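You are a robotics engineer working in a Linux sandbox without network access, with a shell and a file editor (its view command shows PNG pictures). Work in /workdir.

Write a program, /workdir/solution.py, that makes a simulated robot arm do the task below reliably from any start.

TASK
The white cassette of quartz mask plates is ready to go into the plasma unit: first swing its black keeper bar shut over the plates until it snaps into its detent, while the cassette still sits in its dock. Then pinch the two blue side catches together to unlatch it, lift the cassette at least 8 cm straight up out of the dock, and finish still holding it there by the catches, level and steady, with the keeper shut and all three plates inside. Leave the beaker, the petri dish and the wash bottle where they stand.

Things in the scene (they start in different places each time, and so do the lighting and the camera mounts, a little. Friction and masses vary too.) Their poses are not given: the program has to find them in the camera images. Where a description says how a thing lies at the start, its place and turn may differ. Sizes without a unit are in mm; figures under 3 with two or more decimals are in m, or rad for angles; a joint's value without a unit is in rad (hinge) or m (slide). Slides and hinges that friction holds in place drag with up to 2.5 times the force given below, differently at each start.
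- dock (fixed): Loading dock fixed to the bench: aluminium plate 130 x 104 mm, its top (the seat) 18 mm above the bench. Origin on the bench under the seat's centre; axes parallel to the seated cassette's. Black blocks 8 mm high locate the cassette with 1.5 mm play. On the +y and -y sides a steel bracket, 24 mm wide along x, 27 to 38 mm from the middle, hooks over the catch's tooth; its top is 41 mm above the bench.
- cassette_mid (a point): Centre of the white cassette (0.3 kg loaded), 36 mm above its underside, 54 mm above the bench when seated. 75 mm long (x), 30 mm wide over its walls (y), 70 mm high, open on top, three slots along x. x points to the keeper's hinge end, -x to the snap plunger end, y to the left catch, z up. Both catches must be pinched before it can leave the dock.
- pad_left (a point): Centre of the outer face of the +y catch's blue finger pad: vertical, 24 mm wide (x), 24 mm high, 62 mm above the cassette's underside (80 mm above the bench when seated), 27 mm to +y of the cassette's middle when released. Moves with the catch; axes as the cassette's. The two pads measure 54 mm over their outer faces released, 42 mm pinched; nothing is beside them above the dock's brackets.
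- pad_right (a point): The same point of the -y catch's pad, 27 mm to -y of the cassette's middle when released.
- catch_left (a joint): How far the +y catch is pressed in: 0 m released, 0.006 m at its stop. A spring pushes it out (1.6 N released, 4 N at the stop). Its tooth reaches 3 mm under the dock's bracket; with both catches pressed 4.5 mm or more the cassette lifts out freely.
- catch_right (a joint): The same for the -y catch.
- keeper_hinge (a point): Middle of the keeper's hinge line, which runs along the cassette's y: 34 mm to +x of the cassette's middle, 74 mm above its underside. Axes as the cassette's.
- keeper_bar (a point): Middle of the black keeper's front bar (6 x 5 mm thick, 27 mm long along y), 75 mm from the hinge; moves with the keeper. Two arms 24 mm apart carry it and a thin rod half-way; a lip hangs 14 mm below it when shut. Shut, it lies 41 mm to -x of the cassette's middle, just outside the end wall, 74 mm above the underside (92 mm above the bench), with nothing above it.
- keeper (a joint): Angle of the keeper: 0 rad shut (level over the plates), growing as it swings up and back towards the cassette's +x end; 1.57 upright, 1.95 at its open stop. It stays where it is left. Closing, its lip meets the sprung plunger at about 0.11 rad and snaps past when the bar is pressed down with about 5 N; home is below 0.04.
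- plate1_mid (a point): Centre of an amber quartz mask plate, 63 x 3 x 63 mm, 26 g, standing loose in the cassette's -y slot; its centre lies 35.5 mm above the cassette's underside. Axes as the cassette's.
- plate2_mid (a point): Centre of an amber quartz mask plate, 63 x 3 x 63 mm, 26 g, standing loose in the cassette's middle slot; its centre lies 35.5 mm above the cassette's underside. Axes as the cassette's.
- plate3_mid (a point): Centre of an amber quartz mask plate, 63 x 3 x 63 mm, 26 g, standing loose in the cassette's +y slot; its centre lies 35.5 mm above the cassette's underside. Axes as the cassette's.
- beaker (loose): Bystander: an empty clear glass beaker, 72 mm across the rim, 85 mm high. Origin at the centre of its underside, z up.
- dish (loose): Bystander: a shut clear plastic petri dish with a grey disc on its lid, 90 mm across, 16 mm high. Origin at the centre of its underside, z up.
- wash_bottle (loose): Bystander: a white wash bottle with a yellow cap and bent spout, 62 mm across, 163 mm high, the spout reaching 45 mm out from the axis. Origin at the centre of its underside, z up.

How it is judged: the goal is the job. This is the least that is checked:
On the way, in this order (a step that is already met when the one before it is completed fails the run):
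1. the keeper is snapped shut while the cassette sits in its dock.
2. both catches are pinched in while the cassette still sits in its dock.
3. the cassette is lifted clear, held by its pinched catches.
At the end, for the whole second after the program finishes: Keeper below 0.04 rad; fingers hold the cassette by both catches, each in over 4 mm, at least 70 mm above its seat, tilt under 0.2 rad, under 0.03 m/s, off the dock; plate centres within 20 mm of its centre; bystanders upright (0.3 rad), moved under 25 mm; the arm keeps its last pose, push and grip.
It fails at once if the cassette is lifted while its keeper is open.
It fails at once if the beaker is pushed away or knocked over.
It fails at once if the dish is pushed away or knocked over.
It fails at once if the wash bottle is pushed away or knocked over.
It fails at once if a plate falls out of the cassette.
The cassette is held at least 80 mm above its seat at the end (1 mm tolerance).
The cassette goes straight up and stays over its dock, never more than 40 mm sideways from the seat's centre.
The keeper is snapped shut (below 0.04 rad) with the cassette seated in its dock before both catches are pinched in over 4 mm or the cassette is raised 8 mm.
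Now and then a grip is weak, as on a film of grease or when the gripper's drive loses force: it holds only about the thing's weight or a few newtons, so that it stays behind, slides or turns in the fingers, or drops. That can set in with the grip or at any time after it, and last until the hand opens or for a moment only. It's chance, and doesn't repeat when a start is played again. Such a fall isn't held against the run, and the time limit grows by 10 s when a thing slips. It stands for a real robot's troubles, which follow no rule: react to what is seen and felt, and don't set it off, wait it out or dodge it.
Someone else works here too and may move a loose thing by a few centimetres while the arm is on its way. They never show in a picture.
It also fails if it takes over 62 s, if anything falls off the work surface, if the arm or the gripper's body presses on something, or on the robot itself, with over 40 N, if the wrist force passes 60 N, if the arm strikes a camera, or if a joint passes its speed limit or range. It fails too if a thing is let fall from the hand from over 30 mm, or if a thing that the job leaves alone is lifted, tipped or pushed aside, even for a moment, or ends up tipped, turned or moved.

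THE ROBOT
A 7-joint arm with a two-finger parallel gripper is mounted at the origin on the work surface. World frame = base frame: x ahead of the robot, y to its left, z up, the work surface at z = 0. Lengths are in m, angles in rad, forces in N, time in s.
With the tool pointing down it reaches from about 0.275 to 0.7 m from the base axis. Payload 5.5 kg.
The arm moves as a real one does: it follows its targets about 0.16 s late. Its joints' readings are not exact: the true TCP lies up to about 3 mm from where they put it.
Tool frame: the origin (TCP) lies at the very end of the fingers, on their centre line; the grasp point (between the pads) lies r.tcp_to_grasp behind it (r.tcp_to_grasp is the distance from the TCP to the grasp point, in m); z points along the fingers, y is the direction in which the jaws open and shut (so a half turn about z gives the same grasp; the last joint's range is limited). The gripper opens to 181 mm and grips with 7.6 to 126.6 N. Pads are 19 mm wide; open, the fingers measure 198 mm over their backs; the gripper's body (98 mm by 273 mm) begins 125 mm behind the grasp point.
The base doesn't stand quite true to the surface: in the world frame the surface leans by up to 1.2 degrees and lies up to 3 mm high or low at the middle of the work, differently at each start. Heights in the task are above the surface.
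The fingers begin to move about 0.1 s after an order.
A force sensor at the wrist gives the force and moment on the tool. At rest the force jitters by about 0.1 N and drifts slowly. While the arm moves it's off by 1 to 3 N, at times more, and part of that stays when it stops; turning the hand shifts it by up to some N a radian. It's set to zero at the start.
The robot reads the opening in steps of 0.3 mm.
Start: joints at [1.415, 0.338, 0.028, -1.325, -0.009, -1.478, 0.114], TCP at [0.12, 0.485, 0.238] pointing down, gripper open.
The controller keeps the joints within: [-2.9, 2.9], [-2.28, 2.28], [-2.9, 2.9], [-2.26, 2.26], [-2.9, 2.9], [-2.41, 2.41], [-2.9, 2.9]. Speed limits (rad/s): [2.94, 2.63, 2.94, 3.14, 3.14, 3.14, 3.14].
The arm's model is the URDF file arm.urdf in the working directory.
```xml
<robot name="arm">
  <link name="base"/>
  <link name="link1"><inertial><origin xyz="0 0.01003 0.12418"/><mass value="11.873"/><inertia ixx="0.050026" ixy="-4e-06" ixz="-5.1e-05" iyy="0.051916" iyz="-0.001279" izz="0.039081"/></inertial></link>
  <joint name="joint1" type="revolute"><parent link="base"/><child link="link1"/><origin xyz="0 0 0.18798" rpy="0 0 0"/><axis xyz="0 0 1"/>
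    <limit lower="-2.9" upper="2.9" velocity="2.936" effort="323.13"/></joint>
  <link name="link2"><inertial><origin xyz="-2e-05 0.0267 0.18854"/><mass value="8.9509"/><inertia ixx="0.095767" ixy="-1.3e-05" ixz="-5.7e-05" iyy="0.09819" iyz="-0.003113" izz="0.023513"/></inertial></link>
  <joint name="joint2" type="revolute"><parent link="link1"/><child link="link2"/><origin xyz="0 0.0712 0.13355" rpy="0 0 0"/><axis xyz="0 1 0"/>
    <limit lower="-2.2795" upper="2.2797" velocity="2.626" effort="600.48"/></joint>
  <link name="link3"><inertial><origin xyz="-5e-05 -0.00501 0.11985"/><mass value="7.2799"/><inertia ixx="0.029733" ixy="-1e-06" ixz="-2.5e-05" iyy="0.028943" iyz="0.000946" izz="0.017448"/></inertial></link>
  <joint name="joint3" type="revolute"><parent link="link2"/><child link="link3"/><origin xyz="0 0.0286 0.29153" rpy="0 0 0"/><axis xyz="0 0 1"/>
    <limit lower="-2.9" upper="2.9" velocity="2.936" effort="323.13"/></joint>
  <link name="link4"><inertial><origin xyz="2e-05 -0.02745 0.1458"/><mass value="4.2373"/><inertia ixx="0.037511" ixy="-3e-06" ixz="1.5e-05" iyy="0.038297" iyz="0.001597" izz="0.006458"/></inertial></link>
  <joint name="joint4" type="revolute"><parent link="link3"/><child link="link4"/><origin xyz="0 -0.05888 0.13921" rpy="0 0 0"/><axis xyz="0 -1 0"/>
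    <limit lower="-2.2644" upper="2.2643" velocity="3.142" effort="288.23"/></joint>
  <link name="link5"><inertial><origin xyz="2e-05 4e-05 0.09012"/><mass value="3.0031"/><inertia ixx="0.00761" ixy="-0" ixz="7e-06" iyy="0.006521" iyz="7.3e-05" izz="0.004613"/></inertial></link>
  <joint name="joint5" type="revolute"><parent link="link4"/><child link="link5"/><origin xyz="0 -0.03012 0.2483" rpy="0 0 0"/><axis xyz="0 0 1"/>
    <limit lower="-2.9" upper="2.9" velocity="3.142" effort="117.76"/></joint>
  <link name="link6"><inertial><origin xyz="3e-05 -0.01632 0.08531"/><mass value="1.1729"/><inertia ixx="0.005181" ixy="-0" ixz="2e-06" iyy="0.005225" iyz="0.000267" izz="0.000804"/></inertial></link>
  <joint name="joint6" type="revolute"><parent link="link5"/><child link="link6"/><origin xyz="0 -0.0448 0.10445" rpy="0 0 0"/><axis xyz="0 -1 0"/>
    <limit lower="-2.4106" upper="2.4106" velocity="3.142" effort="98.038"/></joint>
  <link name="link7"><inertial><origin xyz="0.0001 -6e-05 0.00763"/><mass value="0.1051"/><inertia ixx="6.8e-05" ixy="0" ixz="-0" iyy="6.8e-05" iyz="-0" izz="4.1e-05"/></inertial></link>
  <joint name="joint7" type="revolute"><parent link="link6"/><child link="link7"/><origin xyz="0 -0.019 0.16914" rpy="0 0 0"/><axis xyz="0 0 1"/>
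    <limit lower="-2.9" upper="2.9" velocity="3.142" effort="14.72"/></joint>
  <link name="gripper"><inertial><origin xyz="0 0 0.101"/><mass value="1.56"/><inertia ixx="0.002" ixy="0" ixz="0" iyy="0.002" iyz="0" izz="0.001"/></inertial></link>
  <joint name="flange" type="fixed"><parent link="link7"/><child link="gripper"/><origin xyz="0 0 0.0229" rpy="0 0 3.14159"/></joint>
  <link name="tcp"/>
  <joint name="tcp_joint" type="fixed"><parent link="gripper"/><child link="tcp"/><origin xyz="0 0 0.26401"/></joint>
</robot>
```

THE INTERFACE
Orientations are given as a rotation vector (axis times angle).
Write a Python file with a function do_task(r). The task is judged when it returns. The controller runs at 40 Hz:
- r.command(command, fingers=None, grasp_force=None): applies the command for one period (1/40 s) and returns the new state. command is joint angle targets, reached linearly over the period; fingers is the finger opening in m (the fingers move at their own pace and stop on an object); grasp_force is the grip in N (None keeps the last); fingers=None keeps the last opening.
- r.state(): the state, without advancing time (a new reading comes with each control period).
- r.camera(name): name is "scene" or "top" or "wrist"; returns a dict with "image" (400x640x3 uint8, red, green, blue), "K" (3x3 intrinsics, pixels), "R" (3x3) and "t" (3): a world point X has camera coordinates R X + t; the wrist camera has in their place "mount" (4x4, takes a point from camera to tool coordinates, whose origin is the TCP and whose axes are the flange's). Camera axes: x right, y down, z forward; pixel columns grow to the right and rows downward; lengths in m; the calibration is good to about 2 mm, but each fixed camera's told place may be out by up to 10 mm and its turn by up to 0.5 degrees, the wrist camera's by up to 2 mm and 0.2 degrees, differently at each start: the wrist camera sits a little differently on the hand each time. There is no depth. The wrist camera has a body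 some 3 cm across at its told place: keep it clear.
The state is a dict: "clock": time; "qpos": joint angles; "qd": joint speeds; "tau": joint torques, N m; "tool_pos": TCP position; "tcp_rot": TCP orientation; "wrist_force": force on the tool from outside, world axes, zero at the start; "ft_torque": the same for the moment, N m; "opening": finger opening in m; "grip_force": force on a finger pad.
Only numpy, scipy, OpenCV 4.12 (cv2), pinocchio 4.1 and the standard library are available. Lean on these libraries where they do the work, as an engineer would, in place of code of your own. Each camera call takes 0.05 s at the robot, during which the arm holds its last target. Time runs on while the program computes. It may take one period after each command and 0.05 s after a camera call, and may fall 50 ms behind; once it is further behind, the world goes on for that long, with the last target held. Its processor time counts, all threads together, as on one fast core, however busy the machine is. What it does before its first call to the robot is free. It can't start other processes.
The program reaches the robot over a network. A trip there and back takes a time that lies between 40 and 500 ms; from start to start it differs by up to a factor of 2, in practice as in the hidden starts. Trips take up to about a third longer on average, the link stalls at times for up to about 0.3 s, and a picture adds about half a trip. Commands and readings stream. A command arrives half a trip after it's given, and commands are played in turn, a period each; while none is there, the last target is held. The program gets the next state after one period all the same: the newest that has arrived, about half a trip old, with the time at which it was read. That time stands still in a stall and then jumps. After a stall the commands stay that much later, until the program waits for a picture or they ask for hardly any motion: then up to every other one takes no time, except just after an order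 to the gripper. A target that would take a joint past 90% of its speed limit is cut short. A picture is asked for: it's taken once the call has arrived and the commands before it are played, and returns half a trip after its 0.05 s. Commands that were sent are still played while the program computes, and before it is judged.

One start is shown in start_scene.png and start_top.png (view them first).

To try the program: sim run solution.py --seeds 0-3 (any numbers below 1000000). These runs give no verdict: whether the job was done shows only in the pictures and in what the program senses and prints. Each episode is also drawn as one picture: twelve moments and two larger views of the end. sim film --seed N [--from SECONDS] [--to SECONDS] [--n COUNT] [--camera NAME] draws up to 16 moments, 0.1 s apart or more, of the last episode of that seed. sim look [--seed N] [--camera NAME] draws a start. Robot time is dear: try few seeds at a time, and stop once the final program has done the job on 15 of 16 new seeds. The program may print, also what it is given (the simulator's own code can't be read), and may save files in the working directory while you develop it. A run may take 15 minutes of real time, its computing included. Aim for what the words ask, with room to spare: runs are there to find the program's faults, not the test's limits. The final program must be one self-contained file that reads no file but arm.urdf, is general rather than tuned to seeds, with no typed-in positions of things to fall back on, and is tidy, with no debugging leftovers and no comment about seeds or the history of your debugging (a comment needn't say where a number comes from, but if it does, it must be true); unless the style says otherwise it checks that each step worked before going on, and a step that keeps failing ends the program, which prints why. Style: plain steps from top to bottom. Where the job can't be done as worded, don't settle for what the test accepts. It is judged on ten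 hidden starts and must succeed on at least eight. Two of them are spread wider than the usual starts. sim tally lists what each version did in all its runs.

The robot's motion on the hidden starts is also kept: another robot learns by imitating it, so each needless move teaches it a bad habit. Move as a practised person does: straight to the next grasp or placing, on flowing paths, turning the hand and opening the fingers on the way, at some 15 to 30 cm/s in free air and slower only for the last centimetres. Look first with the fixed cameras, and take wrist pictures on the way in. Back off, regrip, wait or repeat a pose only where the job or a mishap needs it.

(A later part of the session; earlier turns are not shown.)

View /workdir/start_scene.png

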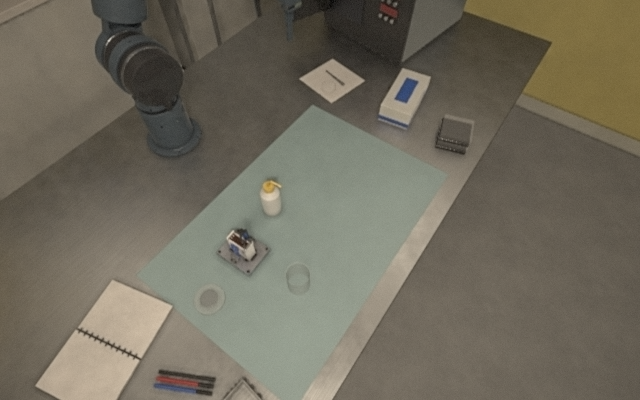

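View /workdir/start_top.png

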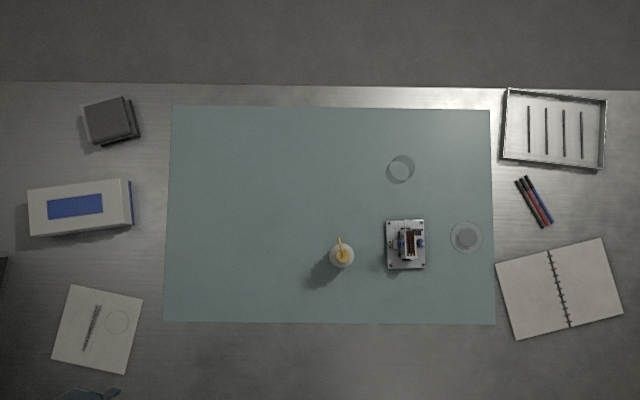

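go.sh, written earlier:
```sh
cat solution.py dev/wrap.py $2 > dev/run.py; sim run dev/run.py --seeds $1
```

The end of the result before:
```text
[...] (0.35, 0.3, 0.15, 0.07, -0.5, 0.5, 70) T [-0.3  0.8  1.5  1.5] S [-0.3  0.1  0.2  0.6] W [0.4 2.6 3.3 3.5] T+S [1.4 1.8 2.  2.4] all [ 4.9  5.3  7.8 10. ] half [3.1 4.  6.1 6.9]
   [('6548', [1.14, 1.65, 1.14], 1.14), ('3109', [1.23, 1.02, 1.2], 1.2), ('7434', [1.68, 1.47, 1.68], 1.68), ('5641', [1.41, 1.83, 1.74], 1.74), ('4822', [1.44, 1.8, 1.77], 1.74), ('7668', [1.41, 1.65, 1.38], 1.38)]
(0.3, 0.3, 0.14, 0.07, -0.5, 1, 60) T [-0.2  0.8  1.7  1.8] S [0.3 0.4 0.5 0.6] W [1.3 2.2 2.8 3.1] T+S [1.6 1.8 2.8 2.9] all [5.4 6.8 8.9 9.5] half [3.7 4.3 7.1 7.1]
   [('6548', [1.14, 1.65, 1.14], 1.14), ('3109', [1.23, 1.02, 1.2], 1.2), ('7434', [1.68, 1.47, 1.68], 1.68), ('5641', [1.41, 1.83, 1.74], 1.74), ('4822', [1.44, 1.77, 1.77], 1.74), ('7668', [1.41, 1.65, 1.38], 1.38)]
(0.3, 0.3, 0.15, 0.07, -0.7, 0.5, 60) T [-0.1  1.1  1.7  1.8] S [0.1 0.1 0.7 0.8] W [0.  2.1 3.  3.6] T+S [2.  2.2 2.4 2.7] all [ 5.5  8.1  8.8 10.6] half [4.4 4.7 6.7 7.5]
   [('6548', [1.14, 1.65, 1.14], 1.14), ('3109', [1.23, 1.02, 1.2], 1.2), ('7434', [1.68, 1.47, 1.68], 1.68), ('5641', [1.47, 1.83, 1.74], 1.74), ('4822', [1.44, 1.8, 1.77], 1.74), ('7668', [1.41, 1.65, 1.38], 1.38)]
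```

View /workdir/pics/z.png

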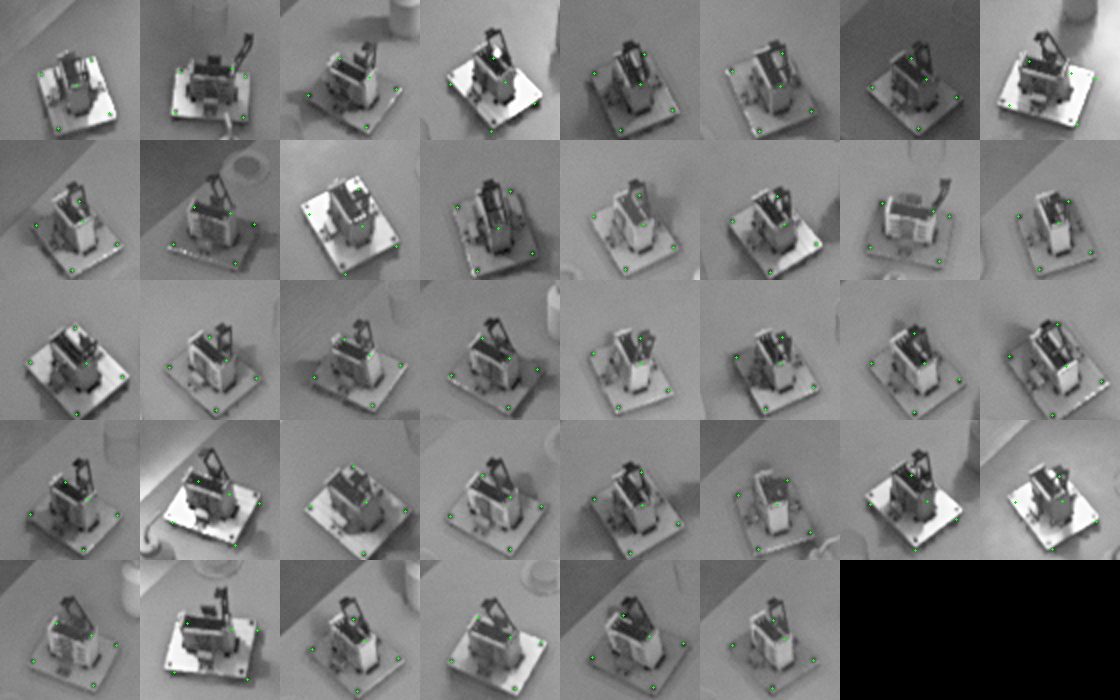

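```bash
cd /workdir && cat -n solution.py
```

```bash
cd /workdir && cat dev/t17.py; cat dev/go.sh; ls dev; cat dev/lib.py; sim tally
```

```text
     1	"""Shut the mask cassette's keeper, pinch its catches and lift it out of its dock."""
     2	import cv2
     3	import numpy as np
     4	import pinocchio as pin
     5	from scipy import ndimage, optimize
     6	from scipy.spatial.transform import Rotation
     7	
     8	cv2.setNumThreads(1)
     9	MM = 0.001
    10	PERIOD = 1 / 40
    11	TRIES = 4
    12	
    13	
    14	class Failed(Exception):
    15	    """A step that cannot be completed."""
    16	
    17	
    18	# ---------------------------------------------------------------- geometry
    19	# A frame is (x, y, z, yaw). Points are given in the dock's frame, with the cassette seated.
    20	
    21	def grid(xs, ys, zs):
    22	    """All combinations of the coordinates (mm), as points in m."""
    23	    return MM * np.stack(np.meshgrid(xs, ys, zs), -1).reshape(-1, 3)
    24	
    25	
    26	SCREWS = grid([57, -57], [44, -44], [19.5])
    27	BARE_DOCK = grid(np.linspace(-60, 60, 13), [-46, -34, 34, 46], [18])
    28	PLATE_TOPS = grid(np.linspace(-25, 25, 6), [-7, 0, 7], [84])
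    29	PAD_TOPS = grid([0], [24.5, -24.5], [92])
    30	PAD_MIDDLE = MM * np.array([0, 0, 80])
    31	HINGE = MM * np.array([34, 0, 92])
    32	# The keeper's bar, lip, rod and arms as boxes: along the arms, across them, out of their plane.
    33	KEEPER_BOXES = np.array([grid([72, 78], [-13.5, 13.5], [-2.5, 2.5]),
    34	                         grid([74, 77], [-8, 8], [-15, 0]),
    35	                         grid([36, 39], [-12, 12], [-1.5, 1.5]),
    36	                         grid([3, 75], [10.5, 13.5], [-1.5, 1.5]),
    37	                         grid([3, 75], [-13.5, -10.5], [-1.5, 1.5])])
    38	KEEPER_ANGLES = np.arange(0, 1.96, 0.03)
    39	HALF_TURN = np.array([0, 0, 0, np.pi])
    40	
    41	
    42	def place(frame, points):
    43	    """World positions of points given in a frame, or in each of several frames."""
    44	    x, y, z, yaw = np.moveaxis(np.asarray(frame), -1, 0)[..., None]
    45	    px, py, pz = np.moveaxis(np.asarray(points), -1, 0)
    46	    c, s = np.cos(yaw), np.sin(yaw)
    47	    return np.stack([x + c * px - s * py, y + s * px + c * py, z + pz], -1)
    48	
    49	
    50	def keeper_axes(angle):
    51	    """Rows: along the keeper's arms, across them, and out of its upper side."""
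    52	    c, s = np.cos(angle), np.sin(angle)
    53	    return np.array([[-c, 0, s], [0, 1, 0], [s, 0, c]])
    54	
    55	
    56	# ---------------------------------------------------------------- vision
    57	
    58	class View:
    59	    """A picture, split into brightness and colour layers, with its camera's pose."""
    60	
    61	    def __init__(self, image, K, R, t):
    62	        self.K, self.R, self.t, self.eye = K, R, t, -R.T @ t
    63	        red, green, blue = cv2.split(image.astype(np.float32))
    64	        self.grey = np.log((red + green + blue) / 3 + 10)
    65	        self.blue = cv2.GaussianBlur((blue - np.maximum(red, green)) / (blue + 20), (0, 0), 1)
    66	        self.amber = cv2.GaussianBlur((red - blue) / (red + 20), (0, 0), 1)
    67	
    68	    def pixels(self, points):
    69	        p = (points @ self.R.T + self.t) @ self.K.T
    70	        return p[..., :2] / p[..., 2:]
    71	
    72	    def on_plane(self, pixels, z):
    73	        rays = np.c_[pixels, np.ones(len(pixels))] @ np.linalg.inv(self.K).T @ self.R
    74	        return self.eye + rays * (z - self.eye[2]) / rays[:, 2:]
    75	
    76	    def sample(self, layer, points):
    77	        uv = self.pixels(points)
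    78	        return ndimage.map_coordinates(layer, [uv[..., 1], uv[..., 0]], order=1)
    79	
    80	
    81	def dark_spots(view):
    82	    """How much each pixel looks like a screw head, and the sub-pixel places of the peaks."""
    83	    size = max(0.8, 2.4 * MM * view.K[0, 0] / view.eye[2])
    84	    dark = cv2.GaussianBlur(view.grey, (0, 0), 2.5 * size) - cv2.GaussianBlur(view.grey, (0, 0), size)
    85	    peaks = (dark == cv2.dilate(dark, np.ones((5, 5)))) & (dark > 0.08)
    86	    v, u = np.argwhere(peaks[1:-1, 1:-1]).T + 1
    87	
    88	    def vertex(before, after):
    89	        return 0.5 * (before - after) / (before - 2 * dark[v, u] + after - 1e-9)
    90	
    91	    return dark, np.c_[u + vertex(dark[v, u - 1], dark[v, u + 1]), v + vertex(dark[v - 1, u], dark[v + 1, u])]
    92	
    93	
    94	def find_dock(view):
    95	    """The dock's frame, up to a half turn: corner screws around blue pads and amber plates.
    96	    One screw may be hidden. None if the dock isn't seen."""
    97	    dark, spots = dark_spots(view)
    98	    xy = view.on_plane(spots, SCREWS[0, 2])[:, :2]
    99	    diagonal = SCREWS[0] - SCREWS[3]
   100	    gap = xy[:, None] - xy
   101	    i, j = np.nonzero(np.triu(abs(np.linalg.norm(gap, axis=2) - np.linalg.norm(diagonal)) < 6 * MM))
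   102	    bearing, corner = np.arctan2(gap[i, j, 1], gap[i, j, 0]), np.arctan2(diagonal[1], diagonal[0])
   103	    frames = np.vstack([np.c_[(xy[i] + xy[j]) / 2, np.zeros(len(i)), bearing + turn] for turn in (corner, -corner)])
   104	    screws = np.clip(view.sample(cv2.dilate(dark, None), place(frames, SCREWS)) / 0.25, 0.3, 1).prod(1)
   105	    pads = np.clip(view.sample(cv2.dilate(view.blue, None), place(frames, PAD_TOPS)).min(1) / 0.12, 0, 1)
   106	    plates = np.clip(view.sample(view.amber, place(frames, PLATE_TOPS)).mean(1) / 0.1, 0.05, 1)
   107	    score = screws * pads * plates
   108	    for best in np.argsort(-score)[:3]:
   109	        distance = np.linalg.norm(view.pixels(place(frames[best], SCREWS))[:, None] - spots, axis=2)
   110	        found = distance.min(1) < 2.5
   111	        if score[best] < 0.12 or found.sum() < 3:
   112	            continue
   113	        seen = spots[distance.argmin(1)[found]]
   114	        fit = optimize.least_squares(
   115	            lambda frame: np.r_[(view.pixels(place(frame, SCREWS[found])) - seen).ravel(), frame[2] / 0.03],
   116	            frames[best], method="lm")
   117	        if abs(fit.fun).max() < 0.8:
   118	            return fit.x
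   119	    return None
   120	
   121	
   122	def keeper_scores(view, dock):
   123	    """How much dark, colourless image the keeper's silhouette covers at each angle:
   124	    one row with its hinge at the frame's +x end, one with it at the other."""
   125	    corners = np.array([HINGE + KEEPER_BOXES @ keeper_axes(angle) for angle in KEEPER_ANGLES])
   126	    uv = np.concatenate([view.pixels(place(frame, corners)) for frame in (dock, dock + HALF_TURN)])
   127	    low = np.maximum(uv.min((0, 1, 2)), 0).astype(int)
   128	    high = uv.max((0, 1, 2)).astype(int) + 2
   129	    window, zoom = np.s_[low[1]:high[1], low[0]:high[0]], 3
   130	    light, tint = (np.median(view.sample(layer, place(dock, BARE_DOCK))) for layer in (view.grey, view.amber))
   131	    dark = (light - 0.38 - view.grey[window]) / 0.3
   132	    colourless = (0.12 - np.maximum(view.amber[window] - tint / 2, view.blue[window])) / 0.07
   133	    black = cv2.resize(np.clip(np.minimum(dark, colourless), -1, 1), None, fx=zoom, fy=zoom)
   134	    scores = []
   135	    for boxes in ((uv - low + 0.5) * zoom).astype(np.int32):
   136	        mask = np.zeros(black.shape, np.uint8)
   137	        for box in boxes:
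   138	            cv2.fillConvexPoly(mask, cv2.convexHull(box), 1)
   139	        scores.append(cv2.mean(black, mask)[0] * np.sqrt(cv2.countNonZero(mask)))
   140	    return np.reshape(scores, (2, -1))
   141	
   142	
   143	def read_keeper(dock, *scores):
   144	    """The dock's frame with x towards the hinge, and the keeper's angle, from the scores of one or more pictures.
   145	    The widest angle counts, so that the fingers are sure to come down behind the keeper."""
   146	    end = np.sum(scores, 0).max(1).argmax()
   147	    return dock + end * HALF_TURN, KEEPER_ANGLES[np.argmax(scores, 2)[:, end].max()]
   148	
   149	
   150	def find_pads(view, dock):
   151	    """The frame of a cassette standing on or near its seat, from the blue tops of its released pads.
   152	    None unless both are seen, with the amber plates between them."""
   153	    blue = np.clip(view.blue / 0.3, 0, 1)
   154	    away = np.sign((dock[:2] - view.eye[:2]) @ [np.cos(dock[3]), np.sin(dock[3])])
   155	    along = np.linspace(-10, 10, 6)
   156	    parts = [grid(along, [24, 26], [92]), grid(along, [-24, -26], [92]), grid(along, [-29.5, 29.5], [92]),
   157	             grid([14 * away], [-26, -24, 24, 26], [92])]
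   158	
   159	    def match(frames):
   160	        left, right, beside, beyond = (view.sample(blue, place(frames, points)).mean(-1) for points in parts)
   161	        return np.minimum(left, right) - 0.5 * beside - 0.25 * beyond
   162	
   163	    shifts = np.arange(-30, 31, 2) * MM
   164	    frames = dock + np.stack(np.meshgrid(shifts, shifts, [4 * MM], np.linspace(-0.4, 0.4, 9)), -1).reshape(-1, 4)
   165	    frames = frames[view.sample(blue, place(frames, PAD_TOPS)).min(1) > 0.3]
   166	    if not len(frames):
   167	        return None
   168	    start = frames[match(frames).argmax()]
   169	    fit = optimize.minimize(lambda frame: -match(frame), start, method="Nelder-Mead", options=dict(
   170	        initial_simplex=np.vstack([start, start + np.diag([2 * MM, 1 * MM, 4 * MM, 0.05])]), maxfev=120))
   171	    plates = place(fit.x, PLATE_TOPS)
   172	    upright = view.sample(view.amber, plates).mean() > 0.08 and view.sample(blue, plates).mean() < 0.1
   173	    return fit.x if upright and -fit.fun > 0.35 and abs(fit.x[2] - dock[2]) < 25 * MM else None
   174	
   175	
   176	def slip_in_hand(before, after, cassette):
   177	    """How far the pinched cassette has slid down (m) and turned (rad) between two wrist pictures,
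   178	    from where the blue of its catches ends: at the pads' far top edge and at the levers' near lower end."""
   179	    eye = (before.eye[:2] - cassette[:2]) @ [np.cos(cassette[3]), np.sin(cassette[3])]
   180	    xs = np.arange(-30, 35, 0.2)  # towards the camera
   181	
   182	    def blue_along(view, ys, z):
   183	        points = place(cassette, grid(np.sign(eye) * xs, ys, [z]))
   184	        return before.sample(view.blue, points).reshape(len(ys), -1).max(0)
   185	
   186	    ends = []
   187	    for view in (before, after):
   188	        pads, levers = blue_along(view, [-18.5, 18.5], 92), blue_along(view, [-22, -20, -18, 18, 20, 22], 35)
   189	        if min(pads.max(), levers.max()) < 0.14:
   190	            return np.inf, np.inf
   191	        ends.append([xs[pads > 0.5 * pads.max()][0], xs[levers > 0.11][-1]])
   192	    top, low = np.subtract(ends[1], ends[0]) * MM
   193	    slant = max(abs(eye) + 12 * MM, 50 * MM) / (before.eye[2] - PAD_TOPS[0, 2])
   194	    return top / slant, (low - 0.6 * top) / (57 * MM)
   195	
   196	
   197	# ---------------------------------------------------------------- arm
   198	# A hand pose is (x, y, z, yaw, lean): the TCP, and a turn of the downward hand about its jaw axis.
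   199	
   200	MODEL = pin.buildModelFromUrdf("arm.urdf")
   201	DATA = MODEL.createData()
   202	TCP = MODEL.getFrameId("tcp")
   203	SHOULDER = np.array([0, 0, 0.3215])
   204	WRIST_TO_TCP = 0.456
   205	EASY_REACH = 0.745  # shoulder to wrist, with the elbow still well bent
   206	BODY_ROW = 279  # below this row, wrist pictures show only the gripper's body
   207	TURN_SPEED = 1.2
   208	
   209	
   210	def hand_axes(yaw, lean):
   211	    return pin.rpy.rpyToMatrix(np.pi, -lean, yaw)
   212	
   213	
   214	def hand_yaw(frame):
   215	    """Jaws across the cassette, with the wrist camera on the side away from the base."""
   216	    bearing = np.arctan2(frame[1], frame[0])
   217	    return bearing + (frame[3] - bearing + np.pi / 2) % np.pi - np.pi / 2
   218	
   219	
   220	def hand_pose(frame, point, lean):
   221	    return np.r_[place(frame, point)[0], hand_yaw(frame), lean]
   222	
   223	
   224	def advanced(pose, distance):
   225	    """The pose moved along its fingers."""
   226	    return pose + np.r_[distance * hand_axes(*pose[3:])[:, 2], 0, 0]
   227	
   228	
   229	def raised(pose, height):
   230	    return pose + [0, 0, height, 0, 0]
   231	
   232	
   233	def least_lean(pose_at):
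   234	    """The hand points straight down where it can, and leans outwards to reach a far pose_at(lean)."""
   235	    leans = np.arange(0, 0.5, 0.02)
   236	    reach = [np.linalg.norm(advanced(pose_at(lean), -WRIST_TO_TCP)[:3] - SHOULDER) for lean in leans]
   237	    return leans[np.argmin(np.maximum(reach, EASY_REACH) + 0.05 * leans)]
   238	
   239	
   240	class Arm:
   241	    """Streams hand poses to the robot; keeps the last target and the newest state."""
   242	
   243	    def __init__(self, r):
   244	        self.r = r
   245	        self.state = r.state()
   246	        self.q = np.array(self.state["qpos"])
   247	        axes = Rotation.from_rotvec(self.state["tcp_rot"]).as_matrix()
   248	        self.pose = np.r_[self.state["tool_pos"], np.arctan2(axes[1, 0], axes[0, 0]), np.arcsin(axes[2, 0])]
   249	        self.order = self.sent = (None, None)
   250	
   251	    @property
   252	    def height(self):
   253	        return self.state["tool_pos"][2]
   254	
   255	    @property
   256	    def force_up(self):
   257	        return self.state["wrist_force"][2]
   258	
   259	    @property
   260	    def opening(self):
   261	        return self.state["opening"]
   262	
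   263	    def fingers(self, opening, force):
   264	        """Order the gripper, with the next step."""
   265	        self.order = (opening, force)
   266	
   267	    def step(self, pose):
   268	        """One period at the pose. Joint 3 keeps its angle, so the elbow stays up."""
   269	        q, axes, free = self.q.copy(), hand_axes(*pose[3:]), [0, 1, 3, 4, 5, 6]
   270	        for _ in range(10):
   271	            J = pin.computeFrameJacobian(MODEL, DATA, q, TCP, pin.LOCAL_WORLD_ALIGNED)[:, free]
   272	            now = pin.updateFramePlacement(MODEL, DATA, TCP)
   273	            error = np.r_[pose[:3] - now.translation, pin.log3(axes @ now.rotation.T)]
   274	            if abs(error).max() < 1e-5:
   275	                break
   276	            q[free] += np.linalg.solve(J.T @ J + 1e-6 * np.eye(6), J.T @ error)
   277	        if abs(error).max() > 1e-4 or np.any(abs(q) > MODEL.upperPositionLimit - 0.02):
   278	            raise Failed("the arm cannot reach the next pose")
   279	        self.state = self.r.command(q, *(self.order if self.order != self.sent else ()))
   280	        self.q, self.pose, self.sent = q, pose, self.order
   281	
   282	    def path(self, legs, blend=0.3):
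   283	        """A pose for each period along the (pose, speed) legs, with corners rounded over `blend` s."""
   284	        poses = np.array([self.pose] + [pose for pose, _ in legs])
   285	        change = np.diff(poses, axis=0)
   286	        spans = np.maximum(np.linalg.norm(change[:, :3], axis=1) / [speed for _, speed in legs],
   287	                           abs(change[:, 3:]).max(1) / TURN_SPEED)
   288	        times = np.r_[0, np.cumsum(spans)]
   289	        ticks = np.arange(-blend / 2, times[-1] + blend / 2 + PERIOD, PERIOD)
   290	        straight = np.stack([np.interp(ticks, times, column) for column in poses.T], 1)
   291	        window = np.hanning(2 * round(blend / 2 / PERIOD) + 1)
   292	        return ndimage.convolve1d(straight, window / window.sum(), axis=0, mode="nearest")[2:]
   293	
   294	    def move(self, legs, blend=0.3):
   295	        for pose in self.path(legs, blend):
   296	            self.step(pose)
   297	
   298	    def wait(self, done, seconds=1.5):
   299	        """Hold the target until done() is true; False if that takes too long."""
   300	        for _ in range(round(seconds / PERIOD)):
   301	            if done():
   302	                return True
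   303	            self.step(self.pose)
   304	        return False
   305	
   306	    def arrive(self, within=3 * MM):
   307	        self.wait(lambda: np.linalg.norm(self.state["tool_pos"] - self.pose[:3]) < within)
   308	
   309	    def wrist_view(self):
   310	        self.arrive()
   311	        shot = self.r.camera("wrist")
   312	        self.state = self.r.state()
   313	        tool = pin.SE3(Rotation.from_rotvec(self.state["tcp_rot"]).as_matrix(), np.array(self.state["tool_pos"]))
   314	        camera = np.linalg.inv(tool.homogeneous @ shot["mount"])
   315	        return View(shot["image"][:BODY_ROW], shot["K"], camera[:3, :3], camera[:3, 3])
   316	
   317	
   318	# ---------------------------------------------------------------- steps
   319	
   320	LOOK_OPENING = 100 * MM  # the fingers leave the whole dock in view
   321	PUSH_OPENING = 14 * MM  # both fingertips meet the keeper's bar, each over one of its arms
   322	STRADDLE_OPENING = 72 * MM
   323	REGRIP_OPENING = 62 * MM  # off the pads, but close enough to keep the cassette upright
   324	PINCH_OPENING = 34 * MM  # inside the pinched pads, outside the cassette's walls
   325	PINCHED = (37 * MM, 43 * MM)  # openings with both catches at their stops; the fingers give a little
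   326	RELEASED = 55 * MM  # the most the pads can hold the fingers apart
   327	LIGHT_GRIP, FIRM_GRIP = 10, 20  # a firm grip on the seated cassette would wedge it against the seat
   328	FINGER_HALF_WIDTH = 9.5 * MM
   329	RUN_UP = 0.25  # how far behind the keeper the fingers come down, as an angle
   330	LIFT = 100 * MM
   331	ON_BRACKETS = 12 * MM  # at this height released teeth are just above the dock's brackets
   332	
   333	
   334	def pushing_pose(dock, angle, lean):
   335	    """The hand pose that holds the keeper at this angle. The fingers push its bar with their sides
   336	    while it stands up, then ride up on to it with their tips before friction could lock them behind it."""
   337	    side, _, down = hand_axes(hand_yaw(dock) - dock[3], lean).T
   338	    along, _, out = keeper_axes(min(angle, np.arctan2(-down[2], down[0])))
   339	    beyond = np.interp(angle + np.arcsin(down[0]), [0.2, 0.7, 1.0, 1.55], [0, 2, 2, -12]) * MM
   340	    behind = 2.5 * MM + FINGER_HALF_WIDTH * abs(out @ side)
   341	    return hand_pose(dock, HINGE + 75 * MM * keeper_axes(angle)[0] + beyond * along + behind * out, lean)
   342	
   343	
   344	def entry_lean(dock, angle):
   345	    return max(least_lean(lambda lean: advanced(pushing_pose(dock, angle + RUN_UP, lean), -50 * MM)),
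   346	               least_lean(lambda lean: hand_pose(dock, [0, 0, 0.2], lean)))
   347	
   348	
   349	def grasp_pose(arm, cassette):
   350	    def at(lean):
   351	        return advanced(hand_pose(cassette, PAD_MIDDLE, lean), arm.r.tcp_to_grasp)
   352	
   353	    return at(least_lean(lambda lean: raised(at(lean), LIFT)))
   354	
   355	
   356	def blocked(arm):
   357	    return np.linalg.norm(arm.state["wrist_force"]) > 12
   358	
   359	
   360	def back_off(arm, height):
   361	    """Give way to any sideways push, then rise."""
   362	    push = np.r_[arm.state["wrist_force"][:2], 0, 0, 0]
   363	    free = arm.pose + 15 * MM * push / max(np.linalg.norm(push), 6)
   364	    arm.move([(raised(free, 5 * MM), 0.15), (raised(free, height), 0.15)], blend=0.15)
   365	
   366	
   367	def check_fingers_free(arm):
   368	    if blocked(arm):
   369	        back_off(arm, 30 * MM)
   370	        raise Failed("the fingers ran into something beside the pads")
   371	
   372	
   373	def locate(take_view, camera):
   374	    """A picture that shows the dock, and the dock's frame up to a half turn."""
   375	    for _ in range(TRIES):
   376	        view = take_view()
   377	        dock = find_dock(view)
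   378	        if dock is not None:
   379	            return view, dock
   380	    raise Failed(f"the {camera} camera does not show the dock")
   381	
   382	
   383	def look_closer(arm, dock, angle):
   384	    """Bring the hand over the keeper. Returns the picture from there and the dock's frame."""
   385	    lookout = hand_pose(np.r_[dock[:2], 0, dock[3]], MM * np.array([25, 0, 85]), entry_lean(dock, angle))
   386	    arm.fingers(LOOK_OPENING, LIGHT_GRIP)
   387	    arm.move([(advanced(lookout, -120 * MM), 0.28)], blend=0.7)
   388	    return locate(arm.wrist_view, "wrist")
   389	
   390	
   391	def find_cassette(arm):
   392	    """The dock's frame and the keeper's angle: roughly from the top camera, then from the wrist on the way in."""
   393	    view, rough = locate(lambda: View(**arm.r.camera("top")), "top")
   394	    from_afar = keeper_scores(view, rough)
   395	    view, dock = look_closer(arm, *read_keeper(rough, from_afar))
   396	    if np.cos(dock[3] - rough[3]) < 0:
   397	        dock += HALF_TURN
   398	    return read_keeper(dock, from_afar, keeper_scores(view, dock))
   399	
   400	
   401	def swing_keeper(arm, dock, angle):
   402	    """Come down behind the keeper and swing it to just above its plunger.
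   403	    Returns the wrist's upward force reading under no load, or None if something was in the way."""
   404	    angles = np.linspace(angle + RUN_UP, 0.14, 30)
   405	    leans = np.linspace(entry_lean(dock, angle), grasp_pose(arm, dock)[4], 30)
   406	    arc = [pushing_pose(dock, *step) for step in zip(angles, leans)]
   407	    arm.fingers(PUSH_OPENING, LIGHT_GRIP)
   408	    forces = []
   409	    for pose in arm.path([(advanced(arc[0], -35 * MM), 0.16)] + [(pose, 0.12) for pose in arc]):
   410	        arm.step(pose)
   411	        forces.append(arm.force_up)
   412	        if blocked(arm):
   413	            return None
   414	    return np.median(forces[-20:])
   415	
   416	
   417	def press_keeper(arm, dock, unloaded):
   418	    """Press down until the plunger resists, gives way and the keeper meets its stop. True if it is home.
   419	    The target never runs far ahead of the hand, which bounds the force however late the readings come."""
   420	    home = pushing_pose(dock, 0, arm.pose[4])[2]
   421	    peak, snapped = 0, False
   422	    for _ in range(round(6 / PERIOD)):
   423	        push = arm.force_up - unloaded
   424	        peak = max(peak, push)
   425	        snapped = snapped or (peak > 3 and push < 1.5)
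   426	        if push > (3 if snapped else 15):
   427	            return abs(arm.height - home) < 4.5 * MM
   428	        if arm.height < home - 6 * MM or np.linalg.norm(arm.state["wrist_force"][:2]) > 8:
   429	            break
   430	        room = arm.pose[2] - (arm.height - 2.8 * MM)
   431	        arm.step(raised(arm.pose, -np.clip(room, 0, (0.005 if snapped else 0.014) * PERIOD)))
   432	    return False
   433	
   434	
   435	def shut_keeper(arm, dock, angle):
   436	    """Swing the keeper down and snap it home; after a miss, see where it stands and go again."""
   437	    for _ in range(TRIES):
   438	        unloaded = swing_keeper(arm, dock, angle)
   439	        if unloaded is not None and press_keeper(arm, dock, unloaded):
   440	            return
   441	        print("The keeper did not snap home.")
   442	        back_off(arm, max(dock[2] + 190 * MM - arm.pose[2], 10 * MM))
   443	        view, _ = look_closer(arm, dock, angle)
   444	        angle = KEEPER_ANGLES[keeper_scores(view, dock)[0].argmax()]
   445	    raise Failed("the keeper will not snap shut")
   446	
   447	
   448	def straddle_pads(arm, grasp):
   449	    """From the keeper's bar, hop over the pads while the fingers open, and come down around them."""
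   450	    start = arm.pose[2]
   451	    for pose in arm.path([(raised(arm.pose, 18 * MM), 0.12), (raised(grasp, 42 * MM), 0.1), (grasp, 0.1)]):
   452	        if pose[2] > start + 8 * MM:
   453	            arm.fingers(STRADDLE_OPENING, LIGHT_GRIP)
   454	        if pose[2] < min(arm.pose[2], grasp[2] + 28 * MM) and not arm.wait(lambda: arm.opening > 50 * MM):
   455	            raise Failed("the fingers do not open")
   456	        arm.step(pose)
   457	        if pose[2] < start:
   458	            check_fingers_free(arm)
   459	
   460	
   461	def pinched(arm):
   462	    return PINCHED[0] < arm.opening < PINCHED[1]
   463	
   464	
   465	def between_fingers(arm):
   466	    return PINCHED[0] < arm.opening < RELEASED
   467	
   468	
   469	def pinch_catches(arm):
   470	    """True once the fingers press on both catches. A cassette left leaning by a slip holds
   471	    the fingers further apart; it squares itself between them as it rises."""
   472	    def pressing():
   473	        return between_fingers(arm) and arm.state["grip_force"] > 0.7 * LIGHT_GRIP
   474	
   475	    arm.arrive(5 * MM)
   476	    arm.fingers(PINCH_OPENING, LIGHT_GRIP)
   477	    arm.wait(lambda: pressing() and pinched(arm), 1.2)
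   478	    return pressing()
   479	
   480	
   481	def lift_cassette(arm):
   482	    """Lift straight up, gently until clear of the dock. True if the cassette came along and sits as gripped.
   483	    Joint friction draws the hand towards the base as it starts to rise, so the target leads the other way."""
   484	    grasp, before = arm.pose, arm.wrist_view()
   485	    outwards = np.r_[grasp[:2] / np.linalg.norm(grasp[:2]), 0, 0, 0]
   486	    legs = [(raised(grasp, 8 * MM) + 2.5 * MM * outwards, 0.04),
   487	            (raised(grasp, 24 * MM) + 1.5 * MM * outwards, 0.035),
   488	            (raised(grasp, LIFT), 0.16)]
   489	    square = False
   490	    for pose in arm.path(legs):
   491	        if arm.height > grasp[2] + 10 * MM:
   492	            arm.fingers(PINCH_OPENING, FIRM_GRIP)
   493	        arm.step(pose)
   494	        square = square or pinched(arm) or arm.height > grasp[2] + 30 * MM
   495	        if not (pinched(arm) if square else between_fingers(arm)) or arm.force_up < -18:
   496	            return False
   497	    cassette = advanced(grasp, -arm.r.tcp_to_grasp)[:4] - np.r_[PAD_MIDDLE, 0]
   498	    slid, turned = slip_in_hand(before, arm.wrist_view(), cassette)
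   499	    print(f"Lifted; in the fingers the cassette slid {slid / MM:.1f} mm and turned {turned:.2f} rad.")
   500	    return abs(slid) < 4 * MM and abs(turned) < 0.1 and pinched(arm)
   501	
   502	
   503	def set_down(arm, seated):
   504	    """Lower the cassette into its dock, or stand it on the brackets if its catches have sprung out.
   505	    False if it is no longer between the fingers. A light grip lets it slide back up if it hangs low."""
   506	    near = raised(seated, np.clip(arm.pose[2] - seated[2], 0, 30 * MM))
   507	    for pose in arm.path([(near, 0.18), (seated, 0.035)]):
   508	        if not between_fingers(arm):
   509	            return False
   510	        if arm.force_up > 22 or (not pinched(arm) and pose[2] < seated[2] + ON_BRACKETS <= arm.pose[2]):
   511	            break
   512	        if pose[2] < seated[2] + 40 * MM:
   513	            arm.fingers(PINCH_OPENING, LIGHT_GRIP)
   514	        arm.step(pose)
   515	    arm.arrive(1.5 * MM)
   516	    return between_fingers(arm)
   517	
   518	
   519	def open_fingers(arm, opening):
   520	    arm.fingers(opening, LIGHT_GRIP)
   521	    if not arm.wait(lambda: arm.opening > opening - 2 * MM):
   522	        raise Failed("the fingers do not open")
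   523	
   524	
   525	def straddle_again(arm, dock):
   526	    """Find the cassette where it has come to rest and bring the open fingers around its pads,
   527	    feeling the way if it is off its seat."""
   528	    for _ in range(TRIES):
   529	        cassette = find_pads(arm.wrist_view(), dock)
   530	        if cassette is not None:
   531	            break
   532	    else:
   533	        raise Failed("the cassette has fallen over or off its dock")
   534	    cassette[2] = max(cassette[2], dock[2])
   535	    grasp = grasp_pose(arm, cassette)
   536	    above = raised(grasp, np.clip(arm.pose[2] - grasp[2], 0, 32 * MM))
   537	    speed = 0.08 if np.linalg.norm(cassette[:2] - dock[:2]) < 6 * MM else 0.012
   538	    for pose in arm.path([(above, 0.15), (grasp, speed)]):
   539	        arm.step(pose)
   540	        check_fingers_free(arm)
   541	
   542	
   543	def take_cassette(arm, dock):
   544	    """Pinch the catches and lift; after a slip, grip afresh and lift again."""
   545	    seated = grasp_pose(arm, dock)
   546	    straddle_pads(arm, seated)
   547	    for _ in range(TRIES):
   548	        if pinch_catches(arm) and lift_cassette(arm):
   549	            return
   550	        print("The grip on the catches did not hold.")
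   551	        if set_down(arm, seated):
   552	            open_fingers(arm, REGRIP_OPENING)
   553	        else:
   554	            open_fingers(arm, STRADDLE_OPENING)
   555	            straddle_again(arm, dock)
   556	    raise Failed("the cassette keeps slipping")
   557	
   558	
   559	def do_task(r):
   560	    arm = Arm(r)
   561	    try:
   562	        dock, angle = find_cassette(arm)
   563	        shut_keeper(arm, dock, angle)
   564	        take_cassette(arm, dock)
   565	        print("Done: the keeper is shut and the cassette is held above its dock.")
   566	    except Failed as reason:
   567	        print(f"Stopped: {reason}.")
```

```text
from t16 import *
def register(view,dock):
    dark=cv2.morphologyEx(cv2.GaussianBlur(view.grey,(0,0),.6),cv2.MORPH_BLACKHAT,np.ones((5,5)))
    sh=np.arange(-34,35,2)
    frames=dock+np.c_[grid(sh,sh,[0]),np.zeros(len(sh)**2)]
    s=np.clip(view.sample(dark,place(frames,SCREWS))/.35,0,1).mean(1)+np.clip(view.sample(view.amber,place(frames,PLATE_TOPS))/.25,0,1).mean(1)
    return frames[s.argmax()]
def scores(view,dock,P):
    d0,dw,a0,aw,floor,tk,pc=P
    corners = np.array([HINGE + KEEPER_BOXES @ keeper_axes(a) for a in ang])
    uv = np.concatenate([view.pixels(place(f, corners)) for f in (dock,dock+HALF_TURN)])
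    low = np.maximum(uv.min((0, 1, 2)), 0).astype(int); high = uv.max((0, 1, 2)).astype(int) + 2
    w=np.s_[low[1]:high[1], low[0]:high[0]]
    usual=np.percentile(view.grey[w],pc); tint=np.median(view.sample(view.amber,place(dock,BARE_DOCK)))
    b=np.clip(np.minimum(np.maximum((usual-d0-view.grey[w])/dw,floor),(a0-np.maximum(view.amber[w]-tk*tint,view.blue[w]))/aw),-1,1)
    black=cv2.resize(b,None,fx=3,fy=3);S=[]
    for boxes in ((uv - low + 0.5) * 3).astype(np.int32):
        mask = np.zeros(black.shape, np.uint8)
        for box in boxes: cv2.fillConvexPoly(mask, cv2.convexHull(box), 1)
        S.append(cv2.mean(black, mask)[0] * np.sqrt(cv2.countNonZero(mask))/3)
    return np.reshape(S,(2,-1))
mg=lambda s:s[0].max()-s[1].max()
R={k:register(sc[k],np.r_[p[1][1][:2],0,p[1][1][3]]) for k,p in pairs.items()}
ims=[]
for k,p in pairs.items():
    v=sc[k];u=v.pixels(place(R[k],[0,0,.08]))[0].astype(int)-35
    im=cv2.resize(np.clip(np.exp(v.grey)-10,0,255).astype(np.uint8)[u[1]:u[1]+70,u[0]:u[0]+70],None,fx=2,fy=2,interpolation=cv2.INTER_CUBIC);im=cv2.cvtColor(im,cv2.COLOR_GRAY2BGR)
    for b in v.pixels(place(R[k],np.vstack([SCREWS,HINGE]))): cv2.circle(im,((b-u+.5)*2).astype(int),1,(0,255,0),-1)
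    ims.append(im)
ims+=[0*ims[0]]*2
cv2.imwrite('pics/z.png',np.vstack([np.hstack(ims[i:i+8]) for i in range(0,40,8)]))
f=lambda L:np.sort([mg(s) for s in L])[:4].round(1)
for P in ((.3,.3,.18,.07,-.5,.5,60),(.3,.3,.18,.07,-.5,0,60),(.3,.3,.15,.07,-.5,.5,60),(.3,.3,.15,.07,-.5,.5,50),(.35,.3,.15,.07,-.5,.5,70),(.3,.3,.14,.07,-.5,1,60),(.3,.3,.15,.07,-.7,.5,60)):
    T=np.array([scores(*p[1],P) for p in pairs.values()]);W=np.array([scores(*p[2],P) for p in pairs.values()]);S=np.array([scores(sc[k],R[k],P) for k in pairs])
    print(P,'T',f(T),'S',f(S),'W',f(W),'T+S',f(T+S),'all',f(T+S+W),'half',f(T+S+W/2))
    A=ang[np.array([T,S,W])[:,:,0].argmax(2)].T; j=ang[(T+S+W)[:,0].argmax(1)]
    print('  ',[(p[0],a.round(2).tolist(),round(float(b),2)) for p,a,b in zip(pairs.values(),A,j) if np.ptp(a)>.2])
cat solution.py dev/wrap.py $2 > dev/run.py; sim run dev/run.py --seeds $1
coarse.py
d2.py
drop.py
exp.py
go.sh
lib.py
m0.py
m1.py
m2.py
m3.py
probe0.py
probe1.py
probe1_body.py
probe2.py
run.py
t1.py
t10.py
t11.py
t12.py
t13.py
t14.py
t15.py
t16.py
t17.py
t2.py
t3.py
t4.py
t5.py
t6.py
t7.py
t8.py
t9.py
vis.py
wrap.py
import sys;sys.path.insert(0,'.')
from solution import *
import pickle,glob
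np.set_printoptions(precision=4,suppress=True,linewidth=200)
def load(n): return pickle.load(open(n if '/' in n else glob.glob('data/r_*%s.pkl'%n)[0],'rb'))
def fk2(v): 
    d=find_dock(v); d[3]=(d[3]+np.pi/2)%np.pi-np.pi/2; return d,KEEPER_ANGLES[keeper_scores(v,d)[0].argmax()]
def mkview(p):
    n,c,s=p
    if n!='wrist': return View(**c)
    T=np.eye(4);T[:3,:3]=Rotation.from_rotvec(s['tcp_rot']).as_matrix();T[:3,3]=s['tool_pos']
    C=np.linalg.inv(T@c['mount']); return View(c['image'][:BODY_ROW],c['K'],C[:3,:3],C[:3,3])
def fk(q):
    pin.framesForwardKinematics(MODEL,DATA,q); return DATA.oMf[TCP].translation.copy()
def crops(d,z=4,box=(100,290,230,420)):
    return [cv2.resize(p[1]['image'][box[0]:box[1],box[2]:box[3]],None,fx=z,fy=z,interpolation=cv2.INTER_CUBIC) for p in d['pics'] if p[0]=='wrist']
versions 1-8: 30 runs
version 9, dev/run.py: 1 runs, on seeds 11; peak wrist force 16 N, highest fall 2 mm, largest shift of a thing to be left alone 0 mm
version 10, dev/run.py: 1 runs, on seeds 12; peak wrist force 15 N, highest fall 1 mm, largest shift of a thing to be left alone 0 mm
version 11, dev/run.py: 2 runs, on seeds 12-13; peak wrist force 27 N, highest fall 2 mm, largest shift of a thing to be left alone 0 mm
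version 12, dev/run.py: 2 runs, on seeds 14-15; peak wrist force 28 N, highest fall 2 mm, largest shift of a thing to be left alone 0 mm
version 13, dev/run.py: 2 runs, on seeds 16-17; peak wrist force 15 N, highest fall 4 mm, largest shift of a thing to be left alone 0 mm
version 14, dev/run.py: 2 runs, on seeds 12-13; peak wrist force 29 N, highest fall 2 mm, largest shift of a thing to be left alone 0 mm
version 15, dev/run.py: 2 runs, on seeds 15-16; peak wrist force 29 N, highest fall 2 mm, largest shift of a thing to be left alone 0 mm
version 16, dev/probe2.py: 40 runs, on seeds 200-239; peak wrist force 0 N, highest fall 0 mm, largest shift of a thing to be left alone 0 mm
version 17, dev/run.py: 8 runs, on seeds 20-27; peak wrist force 61 N, highest fall 0 mm, largest shift of a thing to be left alone 0 mm
version 18, dev/run.py: 6 runs, on seeds 13,16,20-21,24,27; peak wrist force 16 N, highest fall 0 mm, largest shift of a thing to be left alone 0 mm
version 19, dev/run.py: 12 runs, on seeds 28-39; peak wrist force 48 N, highest fall 0 mm, largest shift of a thing to be left alone 0 mm
version 20, dev/probe2.py: 28 runs, on seeds 12-39; peak wrist force 0 N, highest fall 0 mm, largest shift of a thing to be left alone 0 mm
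The program as it stands hasn't run.
```

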